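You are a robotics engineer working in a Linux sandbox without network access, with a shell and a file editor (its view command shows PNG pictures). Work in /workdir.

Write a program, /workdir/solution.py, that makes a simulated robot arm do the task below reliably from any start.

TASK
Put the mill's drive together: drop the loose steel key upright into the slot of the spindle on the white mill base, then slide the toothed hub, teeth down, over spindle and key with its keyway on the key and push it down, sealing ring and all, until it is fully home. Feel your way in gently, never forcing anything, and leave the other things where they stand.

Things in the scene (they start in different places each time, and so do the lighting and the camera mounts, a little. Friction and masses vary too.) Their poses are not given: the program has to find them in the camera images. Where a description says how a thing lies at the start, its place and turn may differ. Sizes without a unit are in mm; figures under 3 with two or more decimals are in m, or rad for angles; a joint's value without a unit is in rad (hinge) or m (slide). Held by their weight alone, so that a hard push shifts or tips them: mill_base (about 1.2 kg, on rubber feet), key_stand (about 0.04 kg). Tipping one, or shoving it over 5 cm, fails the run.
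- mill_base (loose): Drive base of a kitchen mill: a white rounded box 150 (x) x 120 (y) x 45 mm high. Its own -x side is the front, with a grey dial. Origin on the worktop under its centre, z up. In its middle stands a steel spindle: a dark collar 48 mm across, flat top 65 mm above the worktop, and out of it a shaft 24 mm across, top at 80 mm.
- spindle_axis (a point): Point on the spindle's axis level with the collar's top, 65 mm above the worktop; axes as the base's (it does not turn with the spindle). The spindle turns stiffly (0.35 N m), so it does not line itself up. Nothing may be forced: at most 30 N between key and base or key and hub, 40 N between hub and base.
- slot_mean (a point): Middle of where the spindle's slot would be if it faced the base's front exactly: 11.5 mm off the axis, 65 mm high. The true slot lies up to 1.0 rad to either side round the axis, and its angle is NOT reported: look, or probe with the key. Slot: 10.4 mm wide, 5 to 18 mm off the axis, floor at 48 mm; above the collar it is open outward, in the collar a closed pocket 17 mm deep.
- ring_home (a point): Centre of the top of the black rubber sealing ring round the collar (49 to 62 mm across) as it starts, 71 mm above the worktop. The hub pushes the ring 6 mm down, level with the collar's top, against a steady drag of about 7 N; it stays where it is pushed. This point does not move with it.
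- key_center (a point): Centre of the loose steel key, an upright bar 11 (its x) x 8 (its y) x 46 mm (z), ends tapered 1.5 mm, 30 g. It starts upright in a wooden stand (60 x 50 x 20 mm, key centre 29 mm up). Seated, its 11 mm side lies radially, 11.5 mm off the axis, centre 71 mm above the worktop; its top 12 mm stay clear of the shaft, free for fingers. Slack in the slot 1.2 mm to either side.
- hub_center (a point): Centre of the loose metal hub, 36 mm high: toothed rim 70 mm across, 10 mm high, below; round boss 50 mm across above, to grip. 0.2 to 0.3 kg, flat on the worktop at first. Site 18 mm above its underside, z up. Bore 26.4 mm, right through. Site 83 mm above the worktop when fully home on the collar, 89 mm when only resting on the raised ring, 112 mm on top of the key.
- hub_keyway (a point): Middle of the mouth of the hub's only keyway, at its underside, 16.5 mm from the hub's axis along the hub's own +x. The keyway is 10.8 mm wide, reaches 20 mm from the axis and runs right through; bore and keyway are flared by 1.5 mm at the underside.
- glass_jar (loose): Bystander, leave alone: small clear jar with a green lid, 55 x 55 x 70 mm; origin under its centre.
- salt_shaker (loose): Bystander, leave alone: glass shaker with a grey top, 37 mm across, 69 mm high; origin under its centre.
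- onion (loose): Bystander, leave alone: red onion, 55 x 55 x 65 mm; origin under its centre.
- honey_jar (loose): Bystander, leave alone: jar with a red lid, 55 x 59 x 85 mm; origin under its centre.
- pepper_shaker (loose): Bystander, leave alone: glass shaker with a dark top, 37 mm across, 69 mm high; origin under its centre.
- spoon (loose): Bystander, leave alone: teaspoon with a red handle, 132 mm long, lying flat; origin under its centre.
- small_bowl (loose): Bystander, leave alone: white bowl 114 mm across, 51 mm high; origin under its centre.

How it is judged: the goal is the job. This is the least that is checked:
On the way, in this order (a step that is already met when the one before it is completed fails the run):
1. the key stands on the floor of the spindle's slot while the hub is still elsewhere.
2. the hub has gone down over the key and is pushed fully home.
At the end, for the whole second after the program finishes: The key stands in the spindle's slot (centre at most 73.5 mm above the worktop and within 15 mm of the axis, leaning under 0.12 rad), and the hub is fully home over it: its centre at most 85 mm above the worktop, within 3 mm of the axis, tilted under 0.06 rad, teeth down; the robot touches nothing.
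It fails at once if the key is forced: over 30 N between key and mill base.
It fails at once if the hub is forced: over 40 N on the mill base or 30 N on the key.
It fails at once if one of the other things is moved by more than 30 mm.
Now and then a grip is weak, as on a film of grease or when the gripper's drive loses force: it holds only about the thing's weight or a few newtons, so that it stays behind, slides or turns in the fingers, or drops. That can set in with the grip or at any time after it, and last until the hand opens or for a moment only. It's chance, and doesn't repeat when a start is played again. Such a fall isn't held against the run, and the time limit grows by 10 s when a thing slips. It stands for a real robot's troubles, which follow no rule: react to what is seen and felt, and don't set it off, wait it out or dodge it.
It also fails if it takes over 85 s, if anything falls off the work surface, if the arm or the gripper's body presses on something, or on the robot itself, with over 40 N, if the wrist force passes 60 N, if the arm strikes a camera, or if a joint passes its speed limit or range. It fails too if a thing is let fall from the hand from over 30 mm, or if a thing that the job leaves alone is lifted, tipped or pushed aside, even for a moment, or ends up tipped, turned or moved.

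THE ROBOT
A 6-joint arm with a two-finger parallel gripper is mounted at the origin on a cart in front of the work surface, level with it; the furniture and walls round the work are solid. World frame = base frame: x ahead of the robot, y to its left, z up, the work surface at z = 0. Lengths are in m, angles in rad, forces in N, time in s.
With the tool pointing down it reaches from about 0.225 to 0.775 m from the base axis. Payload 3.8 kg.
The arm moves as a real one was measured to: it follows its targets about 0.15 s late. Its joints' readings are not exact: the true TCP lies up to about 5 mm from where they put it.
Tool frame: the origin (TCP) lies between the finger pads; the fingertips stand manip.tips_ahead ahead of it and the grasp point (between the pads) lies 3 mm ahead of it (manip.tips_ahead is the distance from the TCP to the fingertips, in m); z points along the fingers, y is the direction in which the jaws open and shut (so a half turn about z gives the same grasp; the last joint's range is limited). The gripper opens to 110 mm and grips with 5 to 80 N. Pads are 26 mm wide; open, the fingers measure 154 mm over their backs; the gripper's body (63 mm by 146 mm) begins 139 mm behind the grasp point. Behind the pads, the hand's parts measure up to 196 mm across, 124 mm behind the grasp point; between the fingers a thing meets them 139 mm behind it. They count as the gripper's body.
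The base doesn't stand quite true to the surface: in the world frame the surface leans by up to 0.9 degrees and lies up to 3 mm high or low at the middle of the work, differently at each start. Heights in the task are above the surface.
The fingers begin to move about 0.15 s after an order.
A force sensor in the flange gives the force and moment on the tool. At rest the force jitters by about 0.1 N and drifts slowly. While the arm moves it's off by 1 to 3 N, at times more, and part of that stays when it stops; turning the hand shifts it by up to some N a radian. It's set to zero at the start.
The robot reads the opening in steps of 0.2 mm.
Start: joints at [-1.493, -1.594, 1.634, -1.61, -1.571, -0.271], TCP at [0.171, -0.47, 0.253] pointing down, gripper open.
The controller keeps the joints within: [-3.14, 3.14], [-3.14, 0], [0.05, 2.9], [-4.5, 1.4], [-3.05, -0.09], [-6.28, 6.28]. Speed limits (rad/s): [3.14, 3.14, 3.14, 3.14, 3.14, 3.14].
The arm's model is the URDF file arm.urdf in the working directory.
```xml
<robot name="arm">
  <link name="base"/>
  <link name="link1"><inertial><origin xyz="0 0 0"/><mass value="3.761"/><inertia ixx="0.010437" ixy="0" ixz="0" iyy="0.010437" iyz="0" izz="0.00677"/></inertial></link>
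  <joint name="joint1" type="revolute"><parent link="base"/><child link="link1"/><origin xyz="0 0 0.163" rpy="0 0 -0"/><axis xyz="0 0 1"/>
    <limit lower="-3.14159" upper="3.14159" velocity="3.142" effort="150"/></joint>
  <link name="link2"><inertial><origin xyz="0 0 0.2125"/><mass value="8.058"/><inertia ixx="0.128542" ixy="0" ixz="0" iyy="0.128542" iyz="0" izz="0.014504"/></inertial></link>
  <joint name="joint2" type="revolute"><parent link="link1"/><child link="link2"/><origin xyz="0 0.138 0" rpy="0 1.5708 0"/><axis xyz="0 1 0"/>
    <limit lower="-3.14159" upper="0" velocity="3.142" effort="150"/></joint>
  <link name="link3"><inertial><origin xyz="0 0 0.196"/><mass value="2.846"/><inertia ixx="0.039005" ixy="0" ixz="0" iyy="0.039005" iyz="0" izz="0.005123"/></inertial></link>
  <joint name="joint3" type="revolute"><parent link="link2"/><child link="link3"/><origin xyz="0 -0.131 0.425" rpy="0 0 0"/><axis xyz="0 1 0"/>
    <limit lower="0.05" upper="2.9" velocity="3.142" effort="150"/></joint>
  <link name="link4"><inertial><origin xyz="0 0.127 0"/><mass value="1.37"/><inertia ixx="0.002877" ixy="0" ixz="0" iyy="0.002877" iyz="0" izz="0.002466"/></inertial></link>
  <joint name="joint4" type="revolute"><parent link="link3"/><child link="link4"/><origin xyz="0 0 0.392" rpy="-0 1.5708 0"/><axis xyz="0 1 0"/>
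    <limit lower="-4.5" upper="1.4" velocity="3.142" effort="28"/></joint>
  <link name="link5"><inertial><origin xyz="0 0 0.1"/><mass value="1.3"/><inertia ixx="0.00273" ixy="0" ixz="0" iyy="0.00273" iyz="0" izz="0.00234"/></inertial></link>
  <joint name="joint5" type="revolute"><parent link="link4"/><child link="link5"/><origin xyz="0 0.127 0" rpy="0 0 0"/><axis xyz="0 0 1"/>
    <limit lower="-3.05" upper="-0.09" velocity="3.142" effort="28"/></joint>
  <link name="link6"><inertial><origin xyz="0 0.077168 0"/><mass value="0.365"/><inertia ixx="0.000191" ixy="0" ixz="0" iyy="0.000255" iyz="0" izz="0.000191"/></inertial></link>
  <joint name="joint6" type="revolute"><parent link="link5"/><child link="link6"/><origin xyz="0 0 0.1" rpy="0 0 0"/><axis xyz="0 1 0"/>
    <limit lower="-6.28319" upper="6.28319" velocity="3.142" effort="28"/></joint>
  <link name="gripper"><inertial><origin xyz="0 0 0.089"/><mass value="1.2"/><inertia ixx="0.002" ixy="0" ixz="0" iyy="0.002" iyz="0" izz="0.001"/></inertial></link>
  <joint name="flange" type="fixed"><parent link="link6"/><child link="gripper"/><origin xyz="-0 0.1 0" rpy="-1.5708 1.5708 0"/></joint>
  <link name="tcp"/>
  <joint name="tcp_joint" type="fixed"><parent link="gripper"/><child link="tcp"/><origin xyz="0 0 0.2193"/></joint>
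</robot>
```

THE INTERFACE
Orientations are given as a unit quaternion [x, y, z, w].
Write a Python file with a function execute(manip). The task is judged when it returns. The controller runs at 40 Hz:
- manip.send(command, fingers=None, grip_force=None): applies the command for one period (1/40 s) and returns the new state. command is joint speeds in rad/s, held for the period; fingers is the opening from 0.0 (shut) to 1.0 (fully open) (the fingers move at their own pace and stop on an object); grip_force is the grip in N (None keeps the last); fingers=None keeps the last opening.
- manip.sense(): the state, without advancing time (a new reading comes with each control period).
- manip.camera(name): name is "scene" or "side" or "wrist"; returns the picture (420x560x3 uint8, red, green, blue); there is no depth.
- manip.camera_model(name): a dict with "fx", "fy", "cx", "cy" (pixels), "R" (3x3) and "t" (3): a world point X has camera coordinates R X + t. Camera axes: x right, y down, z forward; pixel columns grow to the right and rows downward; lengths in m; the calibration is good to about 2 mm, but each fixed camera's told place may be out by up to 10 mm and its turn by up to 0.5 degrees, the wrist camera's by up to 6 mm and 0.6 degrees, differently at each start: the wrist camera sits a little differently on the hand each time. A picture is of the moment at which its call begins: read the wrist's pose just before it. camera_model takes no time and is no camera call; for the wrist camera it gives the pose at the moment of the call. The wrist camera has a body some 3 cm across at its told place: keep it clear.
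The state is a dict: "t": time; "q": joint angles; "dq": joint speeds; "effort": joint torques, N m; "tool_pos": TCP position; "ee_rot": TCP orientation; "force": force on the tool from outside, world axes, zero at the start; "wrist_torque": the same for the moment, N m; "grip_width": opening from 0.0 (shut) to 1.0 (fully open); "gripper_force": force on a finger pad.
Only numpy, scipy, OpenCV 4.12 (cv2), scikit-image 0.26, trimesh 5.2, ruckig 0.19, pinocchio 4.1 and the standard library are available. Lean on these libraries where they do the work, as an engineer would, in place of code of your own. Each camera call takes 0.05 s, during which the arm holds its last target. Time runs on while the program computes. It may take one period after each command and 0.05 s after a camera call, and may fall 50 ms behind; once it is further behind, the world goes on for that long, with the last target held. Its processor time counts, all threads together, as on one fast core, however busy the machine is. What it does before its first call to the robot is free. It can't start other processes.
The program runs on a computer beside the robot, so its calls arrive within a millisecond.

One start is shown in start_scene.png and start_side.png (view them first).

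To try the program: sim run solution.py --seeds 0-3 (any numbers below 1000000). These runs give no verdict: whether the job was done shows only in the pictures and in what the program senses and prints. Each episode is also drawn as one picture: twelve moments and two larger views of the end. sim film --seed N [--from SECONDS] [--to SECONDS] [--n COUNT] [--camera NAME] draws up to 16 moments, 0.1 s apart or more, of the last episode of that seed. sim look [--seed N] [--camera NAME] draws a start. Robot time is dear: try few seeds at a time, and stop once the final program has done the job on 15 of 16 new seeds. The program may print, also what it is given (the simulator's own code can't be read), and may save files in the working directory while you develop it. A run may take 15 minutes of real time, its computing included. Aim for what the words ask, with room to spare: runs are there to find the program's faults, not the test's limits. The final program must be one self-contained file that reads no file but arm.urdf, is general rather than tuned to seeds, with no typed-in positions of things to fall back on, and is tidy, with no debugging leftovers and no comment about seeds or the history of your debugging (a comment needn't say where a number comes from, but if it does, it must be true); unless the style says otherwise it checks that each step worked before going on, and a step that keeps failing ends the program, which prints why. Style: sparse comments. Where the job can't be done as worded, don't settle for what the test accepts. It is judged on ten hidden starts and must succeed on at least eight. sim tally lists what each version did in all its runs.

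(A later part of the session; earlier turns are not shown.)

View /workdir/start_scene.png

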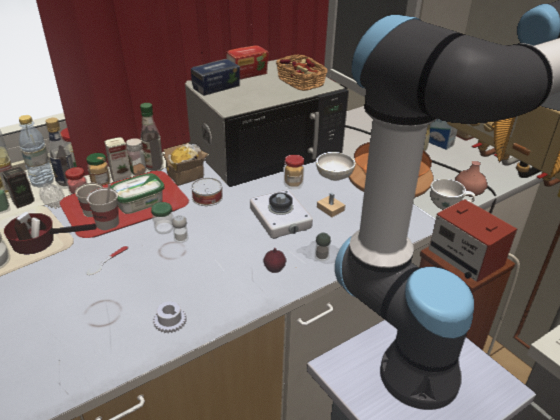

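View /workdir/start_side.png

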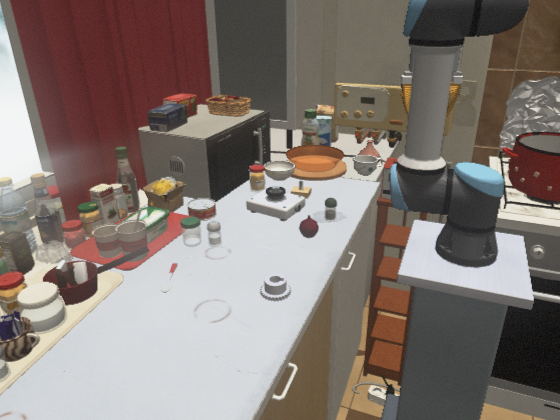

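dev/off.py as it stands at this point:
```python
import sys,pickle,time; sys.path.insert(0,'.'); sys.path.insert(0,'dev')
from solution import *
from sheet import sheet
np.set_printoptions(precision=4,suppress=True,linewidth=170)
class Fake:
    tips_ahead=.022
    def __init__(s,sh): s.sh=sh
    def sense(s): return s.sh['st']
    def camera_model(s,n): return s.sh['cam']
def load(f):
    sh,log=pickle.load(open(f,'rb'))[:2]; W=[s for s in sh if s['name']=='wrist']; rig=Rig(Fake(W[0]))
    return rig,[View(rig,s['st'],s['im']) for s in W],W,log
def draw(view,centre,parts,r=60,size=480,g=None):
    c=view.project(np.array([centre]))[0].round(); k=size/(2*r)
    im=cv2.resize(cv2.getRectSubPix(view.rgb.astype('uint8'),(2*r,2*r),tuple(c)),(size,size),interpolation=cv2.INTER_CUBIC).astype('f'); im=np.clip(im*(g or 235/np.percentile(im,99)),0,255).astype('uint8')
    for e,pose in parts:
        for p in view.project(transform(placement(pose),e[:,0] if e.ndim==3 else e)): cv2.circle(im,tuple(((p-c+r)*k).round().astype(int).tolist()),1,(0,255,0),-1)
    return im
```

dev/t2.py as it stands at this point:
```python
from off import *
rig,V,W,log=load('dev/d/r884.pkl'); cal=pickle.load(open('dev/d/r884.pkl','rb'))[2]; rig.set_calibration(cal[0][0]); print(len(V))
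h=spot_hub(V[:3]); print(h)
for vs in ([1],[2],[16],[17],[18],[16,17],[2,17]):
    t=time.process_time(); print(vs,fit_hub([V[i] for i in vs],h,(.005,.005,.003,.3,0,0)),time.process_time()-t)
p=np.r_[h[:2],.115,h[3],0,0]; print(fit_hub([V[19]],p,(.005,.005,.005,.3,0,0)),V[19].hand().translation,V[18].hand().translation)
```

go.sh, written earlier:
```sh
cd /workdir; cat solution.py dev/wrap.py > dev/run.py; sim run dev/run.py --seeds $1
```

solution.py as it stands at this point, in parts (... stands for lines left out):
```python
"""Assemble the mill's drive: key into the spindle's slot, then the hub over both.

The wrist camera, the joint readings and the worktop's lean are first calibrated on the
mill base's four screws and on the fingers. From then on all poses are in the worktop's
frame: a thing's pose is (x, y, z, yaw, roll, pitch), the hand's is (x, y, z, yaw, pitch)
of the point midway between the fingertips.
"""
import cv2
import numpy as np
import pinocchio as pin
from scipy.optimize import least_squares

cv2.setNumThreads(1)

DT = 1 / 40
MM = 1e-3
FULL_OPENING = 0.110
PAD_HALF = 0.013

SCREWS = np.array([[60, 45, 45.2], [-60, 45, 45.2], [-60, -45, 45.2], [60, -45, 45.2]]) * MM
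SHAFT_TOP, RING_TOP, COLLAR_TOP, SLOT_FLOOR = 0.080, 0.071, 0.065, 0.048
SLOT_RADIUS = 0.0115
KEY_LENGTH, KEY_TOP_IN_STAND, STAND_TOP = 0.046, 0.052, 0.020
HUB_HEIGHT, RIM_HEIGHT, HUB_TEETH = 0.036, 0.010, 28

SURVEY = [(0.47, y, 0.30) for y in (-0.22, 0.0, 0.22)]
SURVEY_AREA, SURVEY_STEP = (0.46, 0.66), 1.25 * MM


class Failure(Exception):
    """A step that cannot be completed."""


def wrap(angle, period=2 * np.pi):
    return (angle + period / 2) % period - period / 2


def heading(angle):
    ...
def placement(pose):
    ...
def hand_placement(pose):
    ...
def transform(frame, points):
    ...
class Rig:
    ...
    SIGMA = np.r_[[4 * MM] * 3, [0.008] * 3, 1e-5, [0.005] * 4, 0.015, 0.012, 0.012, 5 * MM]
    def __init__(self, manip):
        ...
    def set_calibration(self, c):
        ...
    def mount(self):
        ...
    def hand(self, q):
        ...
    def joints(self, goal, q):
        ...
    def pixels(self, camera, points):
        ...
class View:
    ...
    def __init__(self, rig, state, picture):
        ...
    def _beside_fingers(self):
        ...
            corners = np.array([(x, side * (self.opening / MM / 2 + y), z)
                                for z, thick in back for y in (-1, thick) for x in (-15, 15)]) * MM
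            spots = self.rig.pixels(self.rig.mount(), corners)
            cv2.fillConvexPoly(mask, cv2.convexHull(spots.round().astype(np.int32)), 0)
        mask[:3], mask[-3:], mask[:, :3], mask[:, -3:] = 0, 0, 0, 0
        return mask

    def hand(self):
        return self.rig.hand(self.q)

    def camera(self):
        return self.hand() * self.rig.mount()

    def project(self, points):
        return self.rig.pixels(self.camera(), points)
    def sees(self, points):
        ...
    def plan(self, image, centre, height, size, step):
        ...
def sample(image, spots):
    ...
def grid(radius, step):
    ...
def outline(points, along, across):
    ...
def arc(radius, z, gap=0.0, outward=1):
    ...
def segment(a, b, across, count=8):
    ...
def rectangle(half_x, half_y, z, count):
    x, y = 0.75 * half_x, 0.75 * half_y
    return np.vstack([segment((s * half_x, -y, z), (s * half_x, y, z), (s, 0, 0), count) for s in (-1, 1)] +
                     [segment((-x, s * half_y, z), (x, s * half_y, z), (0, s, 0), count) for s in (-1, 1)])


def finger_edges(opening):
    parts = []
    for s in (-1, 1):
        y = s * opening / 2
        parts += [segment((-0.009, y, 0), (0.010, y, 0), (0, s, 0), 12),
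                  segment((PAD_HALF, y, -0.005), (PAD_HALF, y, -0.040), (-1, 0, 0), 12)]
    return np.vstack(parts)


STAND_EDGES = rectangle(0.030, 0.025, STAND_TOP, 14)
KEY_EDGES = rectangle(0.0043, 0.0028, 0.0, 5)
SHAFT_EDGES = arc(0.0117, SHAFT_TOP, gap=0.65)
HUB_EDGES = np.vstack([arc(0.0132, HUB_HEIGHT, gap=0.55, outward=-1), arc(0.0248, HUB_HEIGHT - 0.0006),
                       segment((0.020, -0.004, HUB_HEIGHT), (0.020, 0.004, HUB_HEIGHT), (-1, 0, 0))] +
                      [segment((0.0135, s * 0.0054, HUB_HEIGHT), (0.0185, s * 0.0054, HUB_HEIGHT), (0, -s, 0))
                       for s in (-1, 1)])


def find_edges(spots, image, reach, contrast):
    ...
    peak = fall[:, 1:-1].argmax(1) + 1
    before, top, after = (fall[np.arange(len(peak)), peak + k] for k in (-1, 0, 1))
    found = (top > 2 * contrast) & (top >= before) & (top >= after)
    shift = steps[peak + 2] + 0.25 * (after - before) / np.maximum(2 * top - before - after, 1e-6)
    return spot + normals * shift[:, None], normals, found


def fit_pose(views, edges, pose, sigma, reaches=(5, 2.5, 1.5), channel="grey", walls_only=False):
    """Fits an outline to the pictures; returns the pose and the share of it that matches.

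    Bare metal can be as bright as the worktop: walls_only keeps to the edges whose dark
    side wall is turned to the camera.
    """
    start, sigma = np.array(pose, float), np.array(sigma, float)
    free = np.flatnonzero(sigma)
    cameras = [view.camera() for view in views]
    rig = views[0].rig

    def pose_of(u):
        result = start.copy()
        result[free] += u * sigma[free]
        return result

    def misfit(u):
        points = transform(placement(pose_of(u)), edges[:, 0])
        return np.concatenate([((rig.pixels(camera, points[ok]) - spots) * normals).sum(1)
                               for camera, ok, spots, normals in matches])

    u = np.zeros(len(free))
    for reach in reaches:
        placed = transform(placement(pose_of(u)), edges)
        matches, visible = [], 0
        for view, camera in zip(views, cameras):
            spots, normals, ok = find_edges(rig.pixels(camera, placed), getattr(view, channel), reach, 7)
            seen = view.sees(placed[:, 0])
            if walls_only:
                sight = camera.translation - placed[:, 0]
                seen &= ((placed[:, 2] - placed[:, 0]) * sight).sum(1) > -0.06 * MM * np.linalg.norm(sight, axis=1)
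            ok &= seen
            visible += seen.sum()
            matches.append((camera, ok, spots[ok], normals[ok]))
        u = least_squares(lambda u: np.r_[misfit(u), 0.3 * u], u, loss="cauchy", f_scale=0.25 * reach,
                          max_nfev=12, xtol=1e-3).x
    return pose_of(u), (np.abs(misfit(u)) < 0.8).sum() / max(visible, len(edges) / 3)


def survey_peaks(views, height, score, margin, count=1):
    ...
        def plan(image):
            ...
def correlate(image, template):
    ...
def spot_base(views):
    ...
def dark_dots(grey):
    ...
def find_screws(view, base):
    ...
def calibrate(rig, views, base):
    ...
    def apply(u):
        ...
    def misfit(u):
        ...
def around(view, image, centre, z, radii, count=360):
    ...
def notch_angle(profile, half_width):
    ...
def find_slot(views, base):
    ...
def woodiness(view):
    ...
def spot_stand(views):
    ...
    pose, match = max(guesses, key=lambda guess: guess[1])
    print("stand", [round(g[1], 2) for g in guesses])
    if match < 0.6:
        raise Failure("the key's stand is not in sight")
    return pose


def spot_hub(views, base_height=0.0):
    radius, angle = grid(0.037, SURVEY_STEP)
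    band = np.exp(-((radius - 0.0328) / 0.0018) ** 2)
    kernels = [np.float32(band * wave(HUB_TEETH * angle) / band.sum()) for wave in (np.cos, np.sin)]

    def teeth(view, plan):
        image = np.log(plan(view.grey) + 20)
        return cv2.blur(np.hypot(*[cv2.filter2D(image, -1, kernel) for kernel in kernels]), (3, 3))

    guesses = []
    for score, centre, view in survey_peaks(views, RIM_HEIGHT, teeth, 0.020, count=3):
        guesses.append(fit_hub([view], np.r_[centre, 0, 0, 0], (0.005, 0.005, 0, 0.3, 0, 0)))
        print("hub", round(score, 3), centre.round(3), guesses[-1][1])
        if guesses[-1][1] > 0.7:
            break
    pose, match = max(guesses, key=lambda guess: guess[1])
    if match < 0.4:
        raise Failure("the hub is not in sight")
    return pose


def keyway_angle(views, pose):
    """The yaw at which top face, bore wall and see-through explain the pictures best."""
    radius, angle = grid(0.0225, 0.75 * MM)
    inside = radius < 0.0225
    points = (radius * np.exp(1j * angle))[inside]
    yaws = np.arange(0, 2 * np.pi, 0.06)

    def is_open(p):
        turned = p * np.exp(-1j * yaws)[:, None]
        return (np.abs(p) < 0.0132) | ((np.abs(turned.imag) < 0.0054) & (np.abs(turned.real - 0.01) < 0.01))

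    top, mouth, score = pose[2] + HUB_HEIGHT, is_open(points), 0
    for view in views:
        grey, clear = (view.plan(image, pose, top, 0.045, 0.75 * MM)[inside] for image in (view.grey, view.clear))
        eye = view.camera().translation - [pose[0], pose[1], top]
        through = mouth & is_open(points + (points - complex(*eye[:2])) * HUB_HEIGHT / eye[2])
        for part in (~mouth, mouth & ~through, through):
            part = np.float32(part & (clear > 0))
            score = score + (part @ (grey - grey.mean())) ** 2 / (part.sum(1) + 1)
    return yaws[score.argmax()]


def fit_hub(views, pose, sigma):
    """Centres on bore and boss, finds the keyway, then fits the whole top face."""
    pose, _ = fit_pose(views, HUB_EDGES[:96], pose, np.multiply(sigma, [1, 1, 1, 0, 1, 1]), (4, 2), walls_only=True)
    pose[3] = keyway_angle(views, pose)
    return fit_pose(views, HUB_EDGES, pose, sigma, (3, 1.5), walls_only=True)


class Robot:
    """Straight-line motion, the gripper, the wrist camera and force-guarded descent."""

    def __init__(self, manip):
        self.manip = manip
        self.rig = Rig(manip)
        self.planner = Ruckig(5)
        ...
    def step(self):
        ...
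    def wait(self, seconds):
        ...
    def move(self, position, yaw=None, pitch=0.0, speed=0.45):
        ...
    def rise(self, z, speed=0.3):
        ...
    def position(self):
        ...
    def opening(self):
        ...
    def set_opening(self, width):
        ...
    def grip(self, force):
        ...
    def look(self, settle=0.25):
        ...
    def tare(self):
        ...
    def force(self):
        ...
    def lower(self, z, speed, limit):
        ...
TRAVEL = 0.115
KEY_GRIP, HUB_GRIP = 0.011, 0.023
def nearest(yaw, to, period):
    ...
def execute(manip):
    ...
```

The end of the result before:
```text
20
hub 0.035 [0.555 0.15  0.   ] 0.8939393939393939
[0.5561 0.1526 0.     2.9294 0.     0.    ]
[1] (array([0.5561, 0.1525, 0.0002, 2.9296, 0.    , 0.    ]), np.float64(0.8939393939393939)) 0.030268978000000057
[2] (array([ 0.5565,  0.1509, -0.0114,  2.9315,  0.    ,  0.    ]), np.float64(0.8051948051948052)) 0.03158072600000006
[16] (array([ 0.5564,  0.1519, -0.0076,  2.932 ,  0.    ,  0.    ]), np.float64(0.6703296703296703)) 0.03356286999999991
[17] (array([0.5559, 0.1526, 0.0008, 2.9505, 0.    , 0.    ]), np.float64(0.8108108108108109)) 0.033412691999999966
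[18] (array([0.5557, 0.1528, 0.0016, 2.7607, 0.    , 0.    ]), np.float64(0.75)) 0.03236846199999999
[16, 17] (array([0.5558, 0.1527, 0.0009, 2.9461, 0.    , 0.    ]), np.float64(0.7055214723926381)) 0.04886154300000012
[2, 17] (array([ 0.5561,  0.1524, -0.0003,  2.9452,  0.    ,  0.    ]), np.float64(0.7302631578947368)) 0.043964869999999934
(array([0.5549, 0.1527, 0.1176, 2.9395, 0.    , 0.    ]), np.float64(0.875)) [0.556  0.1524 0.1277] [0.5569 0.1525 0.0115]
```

```bash
cd /workdir; cat > dev/t2.py <<'E'
from off import *
rig,V,W,log=load('dev/d/r884.pkl'); cal=pickle.load(open('dev/d/r884.pkl','rb'))[2]; rig.set_calibration(cal[0][0])
h=np.array([.5561,.1525,0,2.935,0,0]); ims=[]
for i,dz in ((2,0),(16,0),(17,0),(19,.1162)):
    p=h+[0,0,dz,0,0,0]; v=V[i]; pl=transform(placement(p),HUB_EDGES); sp=v.project(pl); e,n,ok=find_edges(sp,v.grey,2,7); r=((e-sp[:,0])*n).sum(1)
    sight=v.camera().translation-pl[:,0]; f=((pl[:,2]-pl[:,0])*sight).sum(1)/MM/np.linalg.norm(sight,axis=1)
    for nm,sl in (('bore',slice(0,48)),('boss',slice(48,96))):
        o=np.argsort(f[sl]); print(i,nm,' '.join(f'{f[sl][k]:.2f}:{r[sl][k]:.2f}' if ok[sl][k] else '-' for k in o[::2]))
    ims.append(draw(v,p[:3]+[0,0,.03],[(HUB_EDGES,p)],[35,60,60,75][len(ims)],600))
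sheet(ims,'dev/m.png',2)
E
python3 dev/t2.py
```

View /workdir/dev/m.png

```text
2 bore - - - - - - - - - 0.00:-0.58 0.03:-0.12 0.05:-0.15 0.06:-0.28 0.07:-0.23 0.08:-0.06 0.09:0.00 0.10:-0.02 0.11:-0.02 0.11:0.04 0.12:-0.03 0.12:-0.03 0.13:0.01 0.13:0.09 0.13:0.06
2 boss - - - - -0.14:-1.11 - - - - - - - -0.05:-1.57 - -0.02:-1.67 -0.01:-1.10 0.00:-1.17 0.01:-0.98 0.03:-0.68 0.03:-0.87 0.04:-0.70 0.05:-0.70 0.05:-0.52 0.06:-0.46
16 bore - - - - - 0.01:-0.60 0.02:-0.23 0.03:-0.34 0.04:-0.38 0.04:-0.22 0.05:-0.28 0.05:-0.15 0.06:-0.08 0.07:0.06 0.07:-0.11 0.08:-0.05 0.08:-0.03 0.09:0.08 0.09:0.12 0.09:0.21 0.10:0.30 0.10:0.12 0.10:0.42 0.10:0.25
16 boss -0.14:-1.65 -0.14:-1.62 -0.14:-1.95 -0.13:-1.53 -0.13:-1.66 -0.13:-1.38 -0.12:-1.42 -0.12:-1.39 -0.11:-1.34 -0.10:-1.32 -0.10:-1.35 -0.09:-1.18 -0.08:-1.43 -0.07:-1.24 -0.07:-1.27 -0.06:-1.45 -0.05:-1.24 -0.05:-1.29 -0.04:-1.18 -0.04:-1.24 -0.03:-1.27 -0.03:-1.20 -0.03:-1.24 -0.03:-1.12
17 bore - - - - - - -0.06:-0.12 -0.03:0.00 -0.00:0.10 0.03:-0.04 0.06:-0.00 0.08:0.08 0.11:0.06 0.14:-0.13 0.17:0.06 0.19:0.14 0.22:0.06 0.24:0.15 0.26:0.05 0.27:0.12 0.29:0.09 0.30:0.08 0.30:-0.05 0.31:-0.03
17 boss -0.34:-1.25 - -0.33:-1.12 -0.32:-1.43 -0.30:-1.20 -0.28:-1.21 -0.25:-1.34 -0.23:-1.34 -0.20:-1.41 -0.17:-1.16 -0.13:-1.47 -0.10:-1.43 -0.06:-1.26 -0.03:-1.29 0.00:-1.46 0.04:-1.19 0.07:-0.88 0.10:0.50 0.12:0.26 0.14:0.34 0.16:0.18 0.18:0.07 0.19:0.16 0.19:0.34
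19 bore - - - -0.20:-1.29 -0.17:-0.71 -0.13:-0.73 -0.09:-0.81 -0.05:-0.68 -0.00:-0.61 0.04:-0.42 0.08:-0.62 0.13:-0.31 0.17:-0.15 0.21:-0.15 0.25:0.19 0.28:0.19 0.32:0.05 0.35:0.39 0.37:0.41 0.40:0.46 0.41:0.66 0.43:0.63 0.44:0.55 0.44:0.79
19 boss - -0.48:-1.95 -0.47:-1.06 -0.45:-1.32 -0.43:-1.19 -0.40:-1.19 -0.36:-2.07 - - -0.24:2.03 -0.19:-0.51 -0.14:-2.00 - - - 0.06:-1.35 0.10:0.64 0.15:0.87 0.18:0.84 0.22:0.92 0.25:1.17 0.27:1.39 0.28:1.42 0.29:1.55
```

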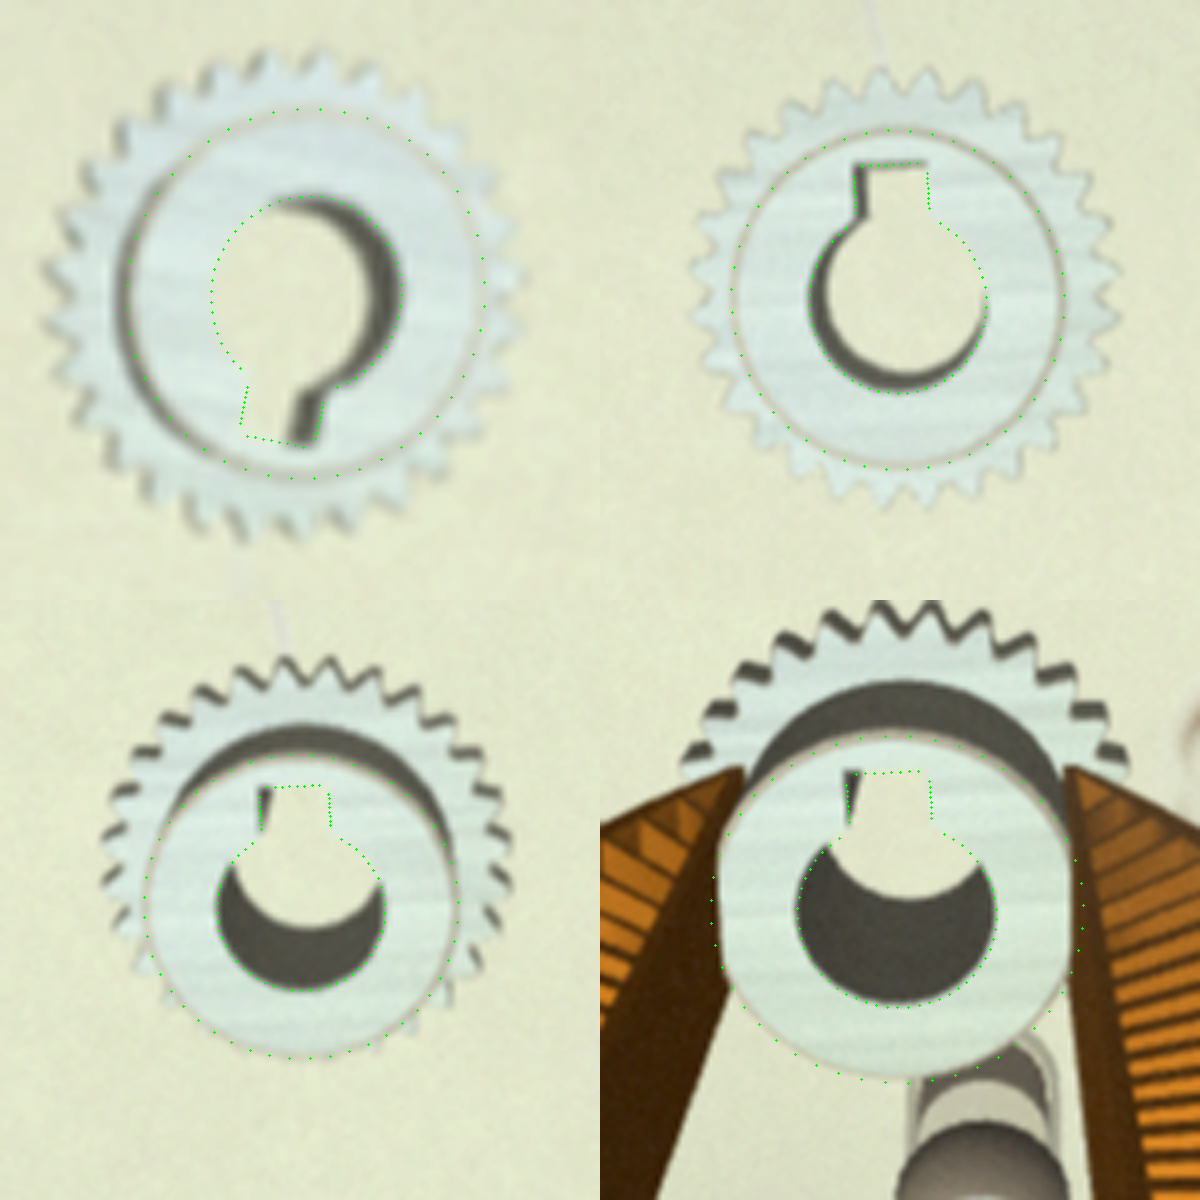

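```bash
cd /workdir; python3 - <<'E'
s=open('solution.py').read()
s=s.replace('''channel="grey", walls_only=False):''','''channel="grey", facing=-1.0):''')
s=s.replace('''    Bare metal can be as bright as the worktop: walls_only keeps to the edges whose dark
    side wall is turned to the camera.''','''    Bare metal can be as bright as the worktop, so an edge may be made to count only where
    its dark side wall is turned to the camera: facing is the least cosine for that.''')
s=s.replace('''            seen = view.sees(placed[:, 0])
            if walls_only:
                sight = camera.translation - placed[:, 0]
                seen &= ((placed[:, 2] - placed[:, 0]) * sight).sum(1) > -0.06 * MM * np.linalg.norm(sight, axis=1)
''','''            sight = camera.translation - placed[:, 0]
            cosine = ((placed[:, 2] - placed[:, 0]) * sight).sum(1) / MM / np.linalg.norm(sight, axis=1)
            seen = view.sees(placed[:, 0]) & (cosine > facing)
''')
s=s.replace("arc(0.0248, HUB_HEIGHT - 0.0006)","arc(0.025, HUB_HEIGHT - 0.001)")
s=s.replace('''                       for s in (-1, 1)])


def find_edges''','''                       for s in (-1, 1)])
HUB_FACING = np.repeat([-0.03, 0.11, -0.06], [48, 48, 24])


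def find_edges''')
s=s.replace("SHAFT_EDGES = arc(0.0117, SHAFT_TOP, gap=0.65)\n","")
s=s.replace("(4, 2), walls_only=True)","(4, 2),\n                       facing=HUB_FACING[:96])").replace("(3, 1.5), walls_only=True)","(3, 1.5), facing=HUB_FACING)")
a=s.index("def spot_hub"); b=s.index("def keyway_angle")
s=s[:a]+'''def spot_hub(views, levels):
    """Looks for the ring of teeth with the hub standing at each of the levels."""
    radius, angle = grid(0.037, SURVEY_STEP)
    band = np.exp(-((radius - 0.0328) / 0.0018) ** 2)
    kernels = [np.float32(band * wave(HUB_TEETH * angle) / band.sum()) for wave in (np.cos, np.sin)]

    def teeth(view, plan):
        image = np.log(plan(view.grey) + 20)
        return cv2.blur(np.hypot(*[cv2.filter2D(image, -1, kernel) for kernel in kernels]), (3, 3))

    peaks = [(score, centre + [0, 0, level], view) for level in levels
             for score, centre, view in survey_peaks(views, level + RIM_HEIGHT, teeth, 0.020, count=3)]
    guesses = []
    for score, centre, view in sorted(peaks, key=lambda peak: -peak[0])[:9]:
        guesses.append(fit_hub([view], np.r_[centre, 0, 0, 0], (0.005, 0.005, 0, 0.3, 0, 0)))
        print("hub", round(score, 3), centre.round(3), guesses[-1][1])
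        if guesses[-1][1] > 0.75:
            break
    pose, match = max(guesses, key=lambda guess: guess[1])
    if match < 0.4:
        raise Failure("the hub is not in sight")
    return pose


'''+s[b:]
s=s[:s.index("class Robot")]+'''def crowding(views, points):
    """For each row of points, the share that lies on something in every view that shows it."""
    taken = np.ones(points.shape[:2], bool)
    for view in views:
        spots = view.project(points)
        taken &= (sample(view.clutter, spots) > 0) | (sample(view.clear, spots) == 0)
    return taken.mean(1)


class Robot:
    """Straight-line motion, the gripper, the wrist camera and force-guarded moves."""

    def __init__(self, manip):
        self.manip = manip
        self.rig = Rig(manip)
        self.state = manip.sense()
        self.q = np.array(self.state["q"])
        hand = self.rig.hand(self.q)
        self.pose = np.r_[hand.translation, np.arctan2(hand.rotation[1, 0], hand.rotation[0, 0]), 0.0]
        self.fingers, self.grip_force = 1.0, KEY_FORCE
        self.zero = np.zeros(3)

    def step(self):
        speeds = (self.rig.joints(hand_placement(self.pose), self.q) - self.q) / DT
        speeds /= max(1.0, np.abs(speeds).max() / 2.7)
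        self.q = self.q + speeds * DT
        self.state = self.manip.send(speeds, self.fingers, self.grip_force)

    def wait(self, seconds):
        for _ in range(round(seconds / DT)):
            self.step()

    def turn_to(self, yaw, period=2 * np.pi):
        """The equivalent of yaw that is nearest to the hand's and within the wrist's range."""
        options = wrap(yaw, period) + period * np.arange(-2, 4)
        return min(options[(options > -1.9) & (options < 7.5)], key=lambda option: abs(option - self.pose[3]))

    def move(self, position, yaw=None, pitch=0.0, speed=0.45):
        start = self.pose
        change = np.r_[position, start[3] if yaw is None else yaw, pitch] - start
        at_speed = max(np.linalg.norm(change[:3]) / speed, abs(change[3]) / 2.1, abs(change[4]) / 1.1)
        steps = int(max(np.pi / 2 * at_speed, np.sqrt(1.5 * at_speed), 0.1) / DT) + 1
        for k in range(1, steps + 1):
            self.pose = start + change * np.sin(np.pi / 2 * k / steps) ** 2
            self.step()

    def to_height(self, z, speed=0.35):
        self.move(np.r_[self.pose[:2], z], pitch=self.pose[4], speed=speed)

    def position(self):
        return self.rig.hand(np.array(self.state["q"])).translation

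    def opening(self):
        return self.state["grip_width"] * FULL_OPENING

    def set_opening(self, width):
        self.fingers = width / FULL_OPENING

    def release(self, width):
        self.set_opening(width)
        self.wait(0.35)

    def grip(self, force):
        self.fingers, self.grip_force = 0.0, force
        self.wait(0.3)
        for _ in range(10):
            before = self.opening()
            self.wait(0.1)
            if abs(self.opening() - before) < 0.3 * MM:
                break

    def holds(self, width):
        return abs(self.opening() + PAD_GIVE - width) < 0.0045

    def look(self, settle=0.25):
        self.wait(settle)
        state = self.manip.sense()
        return View(self.rig, state, self.manip.camera("wrist"))

    def tare(self):
        self.wait(0.15)
        readings = []
        for _ in range(6):
            self.step()
            readings.append(self.state["force"])
        self.zero = np.mean(readings, axis=0)

    def force(self):
        return self.state["force"] - self.zero

    def creep(self, goal, speed, limit):
        """Moves to goal; stops and returns False on meeting the limit force against the motion."""
        start = self.pose[:3].copy()
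        way = goal - start
        length = max(np.linalg.norm(way), 1e-9)
        for gone in np.arange(speed * DT, length + 4 * speed * DT, speed * DT):
            self.pose[:3] = start + way * min(gone / length, 1.0)
            self.step()
            force = self.force()
            if -force @ way / length > limit or np.linalg.norm(force[:2]) > SIDE_LIMIT:
                self.pose[:3] += way * ((self.position() - self.pose[:3]) @ way) / length ** 2
                return False
        return True

    def lower(self, z, speed, limit):
        return self.creep(np.r_[self.pose[:2], z], speed, limit)

    def feel_down(self, z, past, sidesteps):
        """Lowers towards z; True once lower than past. Steps aside from whatever blocks it."""
        centre, sidesteps = self.pose[:3].copy(), list(sidesteps)
        for _ in range(len(sidesteps) + 4):
            if self.lower(z, FEEL_SPEED, FEEL_FORCE) or self.position()[2] < past:
                return True
            push = self.force() * [1, 1, 0]
            print("blocked", self.position(), self.force())
            self.to_height(self.pose[2] + 0.0015, 0.05)
            if np.linalg.norm(push) > 2:
                goal = self.pose[:3] + 0.0008 * push / np.linalg.norm(push)
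            elif sidesteps:
                goal = np.r_[(centre + sidesteps.pop(0))[:2], self.pose[2]]
            else:
                break
            self.creep(goal, FEEL_SPEED, FEEL_FORCE)
        return False


def sidesteps(yaw, steps):
    return [MM * (ahead * heading(yaw) + left * heading(yaw + np.pi / 2)) for ahead, left in steps]


class Job:
    def __init__(self, manip):
        self.robot = Robot(manip)
        self.survey = self.take_survey()
        base = spot_base(self.survey)
        self.robot.set_opening(0.030)
        close = []
        for yaw, z in ((np.pi, 0.13), (np.pi / 2, 0.17), (0.0, 0.125)):
            self.robot.move(base[:3] + 0.06 * heading(yaw) + [0, 0, z], yaw)
            close.append(self.robot.look())
        self.base = calibrate(self.robot.rig, self.survey + close, base)
        self.spindle = find_slot(close, self.base)
        self.stand = spot_stand(self.survey)
        self.hub = spot_hub(self.survey, [0.0])
        print("spindle", self.spindle, [find_slot([v], self.base)[3].round(3) for v in close])

    def take_survey(self):
        robot = self.robot
        robot.set_opening(FULL_OPENING)
        views = []
        for spot in SURVEY if robot.pose[1] < 0 else SURVEY[::-1]:
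            robot.move(spot, robot.turn_to(np.pi))
            views.append(robot.look(0.15))
        return views

    def look_from(self, place, yaw, ahead=0.0, left=0.0, z=TRAVEL):
        shift = ahead * heading(yaw) + left * heading(yaw + np.pi / 2)
        self.robot.move(np.r_[(place[:3] + shift)[:2], z], yaw)
        return self.robot.look()

    def seat_key(self):
        for _ in range(TRIES):
            top = self.key_in_stand()
            if top is None:
                self.stand_key_up()
            elif self.take_key(top):
                self.insert_key()
                if self.key_is_seated():
                    return
        raise Failure("the key could not be seated in the slot")

    def key_in_stand(self):
        """Pose of the key's top face, or None if the stand is empty."""
        self.robot.set_opening(0.060)
        yaw = self.robot.turn_to(self.stand[3], np.pi)
        views = [self.look_from(self.stand, yaw, ahead) for ahead in (0.06, 0.0)]
        stand, match = fit_pose(views, STAND_EDGES, self.stand, (0.005, 0.005, 0.001, 0.1, 0, 0), (10, 4, 1.5), "warmth")
        print("stand", stand, match)
        if match < 0.6:
            raise Failure("the key's stand is no longer where it was")
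        self.stand = stand
        top, match = fit_key_top(views, stand + [0, 0, KEY_TOP_IN_STAND, 0, 0, 0])
        return top if match > 0.6 else None

    def take_key(self, top):
        robot = self.robot
        robot.set_opening(0.024)
        robot.move(top[:3] + [0, 0, 0.006], robot.turn_to(top[3], np.pi), speed=0.3)
        robot.tare()
        if robot.lower(top[2] - KEY_DEPTH, 0.04, 5):
            robot.grip(KEY_FORCE)
            print("grip", robot.opening(), robot.state["gripper_force"], robot.state["t"])
            if robot.holds(KEY_THICK) and robot.state["gripper_force"] > KEY_FORCE / 2:
                robot.to_height(TRAVEL + KEY_HANG, 0.2)
                return robot.holds(KEY_THICK)
        robot.release(0.024)
        robot.to_height(TRAVEL)
        return False

    def insert_key(self):
        robot = self.robot
        slot = self.spindle[:3] + SLOT_RADIUS * heading(self.spindle[3])
        robot.move(slot + [0, 0, TRAVEL + KEY_HANG], robot.turn_to(self.spindle[3], np.pi), speed=0.35)
        if not robot.holds(KEY_THICK):
            return
        # A key that has slid in the fingers hangs up to KEY_DEPTH lower.
        robot.to_height(SHAFT_TOP + KEY_LENGTH + 0.001, 0.2)
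        robot.tare()
        entered = robot.feel_down(SLOT_FLOOR + KEY_HANG - 0.0015, SLOT_FLOOR + KEY_LENGTH + 0.002,
                                  sidesteps(self.spindle[3], KEY_SIDESTEPS))
        print("key in", entered, robot.position()[2] - KEY_HANG, robot.force(), robot.opening(), robot.state["t"])
        if not entered:
            robot.to_height(TRAVEL + KEY_HANG, 0.2)
            self.put_key_in_stand(self.stand[:3] + [0, 0, KEY_TOP_IN_STAND - KEY_DEPTH], self.stand[3], 0.0)
            return
        robot.wait(0.1)
        robot.release(0.024)
        robot.to_height(TRAVEL + 0.01)

    def put_key_in_stand(self, seat, yaw, pitch):
        robot = self.robot
        robot.move(np.r_[seat[:2], robot.pose[2]], robot.turn_to(yaw, 2 * np.pi if pitch else np.pi), pitch, 0.35)
        robot.to_height(seat[2] + 0.026, 0.2)
        robot.tare()
        robot.feel_down(seat[2] - 0.001, seat[2] + 0.010, sidesteps(yaw, KEY_SIDESTEPS))
        robot.release(0.030)
        robot.to_height(TRAVEL + 0.01)

    def key_is_seated(self):
        self.robot.set_opening(0.060)
        top = np.r_[self.spindle[:2], SLOT_FLOOR + KEY_LENGTH, self.spindle[3:]]
        top[:3] += SLOT_RADIUS * heading(top[3])
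        views = [self.look_from(top, self.robot.pose[3], ahead, z=TRAVEL + 0.01) for ahead in (0.0, 0.07)]
        seen, match = fit_key_top(views, top)
        return match > 0.6 and abs(seen[2] - top[2]) < 0.003

    def stand_key_up(self):
        self.take_survey()
        raise Failure("key lost")

    def seat_hub(self):
        for attempt in range(TRIES + 1):
            self.measure_hub()
            on_axis = np.linalg.norm(self.hub[:2] - self.spindle[:2]) < 0.003
            if on_axis and self.hub[2] < COLLAR_TOP + 0.0013:
                return
            if attempt < TRIES and self.grasp_hub():
                if on_axis and self.hub[2] < RING_TOP + 0.004:
                    self.push_hub_home()
                elif self.lift_hub():
                    self.insert_hub()
        raise Failure("the hub could not be brought home")

    def measure_hub(self):
        """Measures the hub from close by and leaves the hand above it, turned to grasp it."""
        robot = self.robot
        for _ in range(2):
            robot.set_opening(0.090)
            z = max(TRAVEL + 0.01, self.hub[2] + HUB_HEIGHT + 0.025)
            turn = self.roomiest_turn()
            yaw = robot.turn_to(self.hub[3] + turn)
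            views = [self.look_from(self.hub, yaw, ahead, left, z) for ahead, left in ((0.05, 0.03), (0.0, 0.0))]
            hub, match = fit_hub(views, self.hub, (0.005, 0.005, 0.003, 0.3, 0, 0))
            print("hub", hub, match, turn, robot.state["t"])
            if match > 0.6:
                self.hub = hub
                return
            robot.to_height(z + 0.05)
            self.hub = spot_hub(self.take_survey(), HUB_LEVELS)
        raise Failure("the hub does not lie level where it can be grasped")

    def roomiest_turn(self):
        """The hand's turn from the keyway that keeps the fingers' backs clearest of other things."""
        turns = np.linspace(-0.9, 0.9, 13)
        backs = np.array([(x, side * y, z) for x in (-15, 0, 15) for side in (-1, 1)
                          for y, z in ((48, 25), (56, 45), (62, 60), (68, 75))]) * MM
        points = np.array([transform(placement(self.hub + [0, 0, 0, turn, 0, 0]), backs) for turn in turns])
        return turns[(crowding(self.survey, points) + 0.04 * np.abs(turns)).argmin()] * (self.hub[2] < 0.06)

    def grasp_hub(self):
        robot = self.robot
        robot.set_opening(0.062)
        turn = np.clip(wrap(robot.pose[3] - self.hub[3]), -0.9, 0.9)
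        robot.move(self.hub[:3] + [0, 0, HUB_HEIGHT + 0.006], robot.turn_to(self.hub[3] + turn), speed=0.3)
        robot.tare()
        if robot.lower(self.hub[2] + HUB_HANG, 0.04, 5):
            robot.grip(HUB_FORCE)
            print("grip", robot.opening(), robot.state["gripper_force"], robot.force(), robot.state["t"])
            if robot.holds(BOSS_WIDTH) and robot.state["gripper_force"] > HUB_FORCE / 2:
                self.held = robot.rig.hand(robot.q).actInv(placement(self.hub))
                return True
        self.leave_hub()
        return False

    def leave_hub(self):
        self.robot.release(0.064)
        self.robot.to_height(max(TRAVEL + 0.01, self.robot.pose[2] + 0.045))

    def hub_in_hand(self):
        """The held hub's pose and how far it has slid down, or None if it is not held true."""
        view = self.robot.look()
        if not self.robot.holds(BOSS_WIDTH):
            return None
        frame = view.hand() * self.held
        expected = np.r_[frame.translation, np.arctan2(frame.rotation[1, 0], frame.rotation[0, 0]), 0, 0]
        for slide in (0.0, 0.006, 0.012, 0.018):
            pose, match = fit_pose([view], HUB_EDGES, expected - [0, 0, slide, 0, 0, 0],
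                                   (0.002, 0.002, 0.002, 0.1, 0, 0), (4, 2, 1.5), facing=HUB_FACING)
            print("in hand", pose - expected, match)
            if match > 0.7 and np.linalg.norm(pose[:2] - expected[:2]) < 0.004:
                return pose, expected[2] - pose[2]
        return None

    def lift_hub(self):
        robot = self.robot
        robot.to_height(max(TRAVEL, self.hub[2] + 0.02) + HUB_HANG, 0.2)
        held = self.hub_in_hand()
        if held and held[1] < 0.004:
            return True
        self.put_hub_back()
        return False

    def put_hub_back(self):
        robot = self.robot
        if robot.holds(BOSS_WIDTH):
            robot.move(np.r_[self.hub[:2], robot.pose[2]], speed=0.35)
            robot.to_height(self.hub[2] + HUB_HEIGHT + 0.004, 0.2)
            robot.tare()
            robot.lower(self.hub[2] + HUB_HANG - 0.002, 0.02, 5)
        self.leave_hub()

    def insert_hub(self):
        robot = self.robot
        yaw = robot.turn_to(self.spindle[3] + robot.pose[3] - self.hub[3])
        turned = yaw - robot.pose[3]
        robot.move(np.r_[self.spindle[:2], robot.pose[2]], yaw, speed=0.35)
        held = self.hub_in_hand()
        if held:
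            pose, slide = held
            hang = HUB_HANG + (slide if slide > 0.003 else 0.0)
            robot.move(np.r_[robot.pose[:2] + self.spindle[:2] - pose[:2], SLOT_FLOOR + KEY_LENGTH + 0.004 + hang],
                       yaw + wrap(self.spindle[3] - pose[3]), speed=0.2)
            robot.tare()
            if robot.feel_down(RING_TOP + 0.002 + hang, RING_TOP + 0.004 + hang, sidesteps(self.spindle[3], HUB_SIDESTEPS)):
                self.push_hub_home()
                return
            robot.to_height(TRAVEL + hang, 0.1)
        self.hub[3] += turned
        self.put_hub_back()

    def push_hub_home(self):
        """Pushes until the collar stops the hub; slipping fingers end up pushing on its rim."""
        robot = self.robot
        r = robot.lower(COLLAR_TOP + RIM_HEIGHT - 0.002, PUSH_SPEED, PUSH_FORCE)
        print("home", r, robot.position()[2] - HUB_HANG, robot.force(), robot.state["t"])
        robot.wait(0.2)
        self.leave_hub()
        self.hub = self.spindle + [0, 0, COLLAR_TOP, 0, 0, 0]


def execute(manip):
    try:
        job = Job(manip)
        job.seat_key()
        job.seat_hub()
        print("done: the key is seated and the hub is home")
    except Failure as failure:
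        print(f"stopped: {failure}")
'''
s=s.replace('''

class Failure''','''TRAVEL = 0.115  # the lowest part of hand or load clears everything on the worktop
TRIES = 5

KEY_DEPTH = 0.011  # of the key's top between the fingers
KEY_HANG = KEY_LENGTH - KEY_DEPTH
HUB_HANG = 0.0135  # of the hub's underside below the fingertips
KEY_FORCE, HUB_FORCE = 20.0, 45.0
FEEL_SPEED, FEEL_FORCE, SIDE_LIMIT = 0.013, 3.5, 10.0
PUSH_SPEED, PUSH_FORCE = 0.006, 17.0
KEY_SIDESTEPS = [(1.8, 0), (-1.8, 0), (0, 1.4), (0, -1.4), (3.6, 0), (-3.6, 0)]
HUB_SIDESTEPS = [(1.8, 0), (-1.8, 0), (0, 1.8), (0, -1.8)]
HUB_LEVELS = [0.0, 0.045, 0.068, 0.090]


class Failure''')
s=s.replace("PAD_HALF = 0.013","PAD_HALF, PAD_GIVE = 0.013, 0.0025")
s=s.replace("KEY_LENGTH, KEY_TOP_IN_STAND, STAND_TOP = 0.046, 0.052, 0.020","KEY_LENGTH, KEY_WIDE, KEY_THICK = 0.046, 0.011, 0.008\nKEY_TOP_IN_STAND, STAND_TOP = 0.052, 0.020")
s=s.replace("HUB_HEIGHT, RIM_HEIGHT, HUB_TEETH = 0.036, 0.010, 28","HUB_HEIGHT, RIM_HEIGHT, BOSS_WIDTH, HUB_TEETH = 0.036, 0.010, 0.050, 28")
s=s.replace('''    def hand(self):
        return self.rig.hand(self.q)
''','''    @cached_property
    def clutter(self):
        """Where the picture shows anything but bare worktop."""
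        smooth = cv2.blur(self.grey, (3, 3))
        level = np.median(smooth[:240:4, ::4])
        edges = cv2.morphologyEx(smooth, cv2.MORPH_GRADIENT, np.ones((9, 9), np.uint8)) > 0.15 * level
        return np.uint8(edges | (np.abs(smooth - level) > 0.3 * level))

    def hand(self):
        return self.rig.hand(self.q)
''').replace('import cv2\n','from functools import cached_property\n\nimport cv2\n',1)
s=s.replace('''def spot_hub''','''def fit_key_top(views, top):
    pose, match = fit_pose(views, KEY_EDGES, top, (0.002, 0.002, 0.002, 0, 0, 0), (3, 1.5))
    print("key top", pose - top, match)
    return pose, match


def spot_hub''')
open('solution.py','w').write(s)
E
bash dev/go.sh 1-4
```

```text
seed 1: ran (36.29 s, 0.17 s of it while the program computed)
  peaks (forces smoothed over 0.04 s; joint_speed as a share of its limit): {'wrist_N': 17.48, 'joint_speed': 0.71}
  printed:
    cal 0.03749508853430683 [ 0.75 -0.7   0.21  0.68  0.17  0.4   0.   -0.02  0.11  1.18  0.12  1.11  0.25 -0.76 -0.   -0.65 -0.09 -0.5  -0.46] [4, 4, 4, 3, 4, 3] [39, 48, 43, 40, 48, 48]
    stand [np.float64(1.0)]
    hub 0.038 [0.555 0.149 0.   ] 1.0
    spindle [ 0.5417 -0.0611  0.      3.1256  0.      0.    ] [np.float64(3.129), np.float64(3.115), np.float64(3.132)]
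    stand [ 0.5037 -0.2427  0.0002  0.0875  0.      0.    ] 1.0
    key top [-0.0002  0.0001 -0.0005  0.      0.      0.    ] 0.95
    grip 0.005303891402714932 20.000049071386456 11.9167
    key in True 0.04822642881618819 [0.1682 0.4857 3.6494] 0.005303891402714932 17.9667
    key top [-0.0001  0.      0.0006  0.      0.      0.    ] 0.85
    hub [0.5559 0.1526 0.0005 2.937  0.     0.    ] 1.0 0.29999999999999993 23.5167
    grip 0.04663004524886878 44.99828993524716 [-0.716   0.0715  1.557 ] 25.7167
    in hand [0.0002 0.     0.0002 0.0035 0.     0.    ] 1.0
    in hand [0.0002 0.     0.0002 0.0015 0.     0.    ] 1.0
    home False 0.06520688166599321 [-6.263   2.0959 18.1622] 32.4667
    hub [ 0.5418 -0.0614  0.0651  3.1229  0.      0.    ] 1.0 -0.0 34.9417
    done: the key is seated and the hub is home
    tag 7846 end 34.9917
seed 2: ran (36.23 s, 0.15 s of it while the program computed)
  peaks (forces smoothed over 0.04 s; joint_speed as a share of its limit): {'wrist_N': 16.62, 'joint_speed': 0.71}
  printed:
    cal 0.031650569588563826 [-0.42 -1.23 -0.31  0.25 -0.35 -0.87  0.    0.01  0.34  1.02  0.08  1.18 -0.69  0.39  0.3  -0.62  0.22  0.59 -0.07] [2, 3, 4, 4, 4, 3] [38, 48, 39, 45, 48, 48]
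    stand [np.float64(1.0)]
    hub 0.068 [0.526 0.19  0.   ] 0.9454545454545454
    spindle [0.4598 0.0711 0.     3.3318 0.     0.    ] [np.float64(3.332), np.float64(3.323), np.float64(3.34)]
    stand [ 0.4083 -0.1566 -0.0002  2.9296  0.      0.    ] 1.0
    key top [-0.0001  0.0002 -0.0002  0.      0.      0.    ] 0.975
    grip 0.005303891402714932 20.000036673154682 11.75
    key in True 0.048305882634138514 [-0.6761 -0.2116  6.2633] 0.005303891402714932 17.95
    key top [-0.     -0.      0.0012  0.      0.      0.    ] 1.0
    hub [0.5251 0.1934 0.0001 2.3616 0.     0.    ] 0.9619047619047619 0.15000000000000002 22.8
    grip 0.04663004524886878 45.0001401708505 [-1.184  -0.0733  1.8847] 25.0
    in hand [-0.     -0.      0.0006 -0.002   0.      0.    ] 1.0
    in hand [ 0.     -0.      0.0007 -0.002   0.      0.    ] 1.0
    home True 0.0606859322332694 [-2.1294  2.1349 15.0911] 32.4
    hub [0.459  0.0722 0.0656 3.3464 0.     0.    ] 1.0 -0.0 34.875
    done: the key is seated and the hub is home
    tag 8497 end 34.925
seed 3: ran (43.48 s, 0.56 s of it while the program computed)
  peaks (forces smoothed over 0.04 s; joint_speed as a share of its limit): {'wrist_N': 17.21, 'joint_speed': 0.7}
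  printed:
    cal 0.030966585479859532 [-0.38 -0.11  0.81  0.76  0.44  0.23  0.    0.35 -0.01  1.23  0.07  1.08 -0.2   1.39  0.68 -0.76  0.12  0.05 -0.19] [3, 4, 4, 4, 4, 4] [37, 48, 41, 37, 48, 48]
    stand [np.float64(1.0)]
    hub 0.038 [0.371 0.315 0.   ] 0.12280701754385964
    hub 0.025 [0.599 0.027 0.   ] 0.03636363636363636
    hub 0.025 [0.577 0.09  0.   ] 0.225
    hub 0.025 [ 0.541 -0.014  0.   ] 0.06896551724137931
    hub 0.024 [0.519 0.031 0.   ] 0.046875
    hub 0.022 [0.525 0.076 0.   ] 0.06
    hub 0.021 [ 0.242 -0.325  0.   ] 0.30303030303030304
    hub 0.019 [0.561 0.088 0.   ] 0.03389830508474576
    hub 0.018 [0.422 0.299 0.   ] 0.4
    spindle [0.5613 0.0494 0.     3.4627 0.     0.    ] [np.float64(3.462), np.float64(3.446), np.float64(3.48)]
    stand [ 0.4403 -0.2442 -0.0002  2.9818  0.      0.    ] 1.0
    key top [-0.0002  0.0001 -0.0002  0.      0.      0.    ] 1.0
    grip 0.005303891402714932 20.000067923683673 12.2167
    key in True 0.052891128995833675 [-0.2401 -0.0412  4.2586] 0.001325972850678733 18.4167
    key top [0.     0.0001 0.0014 0.     0.     0.    ] 0.75
    hub [0.4178 0.3018 0.     1.26   0.     0.    ] 0.0 -1.1102230246251565e-16 22.7667
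    hub 0.046 [0.371 0.321 0.   ] 0.17543859649122806
    hub 0.038 [0.386 0.312 0.045] 0.675
    hub 0.029 [0.375 0.336 0.   ] 0.925
    hub [0.3711 0.3435 0.0006 3.4564 0.     0.    ] 1.0 -0.6000000000000001 29.8833
    grip 0.045304072398190044 45.000253359448834 [-0.8012 -0.5594  1.6673] 32.0833
    in hand [-0.0001 -0.      0.0001 -0.0026  0.      0.    ] 1.0
    in hand [-0.0001 -0.      0.0001 -0.0027  0.      0.    ] 1.0
    home False 0.06489140602182056 [-7.0613  0.8866 17.7414] 39.4833
    hub [0.5617 0.0489 0.0651 3.4645 0.     0.    ] 1.0 -0.0 42.1333
    done: the key is seated and the hub is home
    tag 1963 end 42.1833
seed 4: ran (36.86 s, 0.18 s of it while the program computed)
  peaks (forces smoothed over 0.04 s; joint_speed as a share of its limit): {'wrist_N': 17.2, 'joint_speed': 0.69}
  printed:
    cal 0.022479714946861407 [-0.07  0.68 -0.78  0.94 -0.21  0.96  0.    0.26 -0.17  1.43  0.    0.99  0.36 -0.53 -0.58 -0.96 -0.49 -0.48 -0.58] [1, 2, 2, 4, 4, 4] [43, 48, 48, 48, 44, 36]
    stand [np.float64(1.0)]
    hub 0.056 [0.445 0.189 0.   ] 1.0
    spindle [0.6201 0.1053 0.     3.8271 0.     0.    ] [np.float64(3.814), np.float64(3.809), np.float64(3.857)]
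    stand [ 0.4982 -0.268  -0.0004  3.0152  0.      0.    ] 1.0
    key top [-0.0001  0.0002 -0.0008  0.      0.      0.    ] 1.0
    grip 0.005524886877828055 20.000055679120123 12.2833
    key in True 0.04765090983689256 [-0.4397  0.2503  4.6244] 0.005524886877828055 19.2083
    key top [-0.      0.0003  0.0008  0.      0.      0.    ] 0.975
    hub [0.4434 0.1931 0.     3.0403 0.     0.    ] 1.0 -1.1102230246251565e-16 24.1083
    grip 0.04663004524886878 45.00004427026852 [-0.783   0.3188  2.1232] 26.3083
    in hand [ 0.0001 -0.0001  0.0003  0.0023  0.      0.    ] 1.0
    in hand [0.0001 0.     0.0003 0.0017 0.     0.    ] 1.0
    home False 0.06502049975164538 [-7.7078 -0.1618 17.8223] 33.0583
    hub [0.6205 0.1052 0.0647 3.831  0.     0.    ] 1.0 -0.0 35.5083
    done: the key is seated and the hub is home
    tag 0776 end 35.5583
seed 1 drawn, picture: /workdir/pics/film_8_1.png
seed 2 drawn, picture: /workdir/pics/film_8_2.png
seed 3 drawn, picture: /workdir/pics/film_8_3.png
seed 4 drawn, picture: /workdir/pics/film_8_4.png
4 run
```

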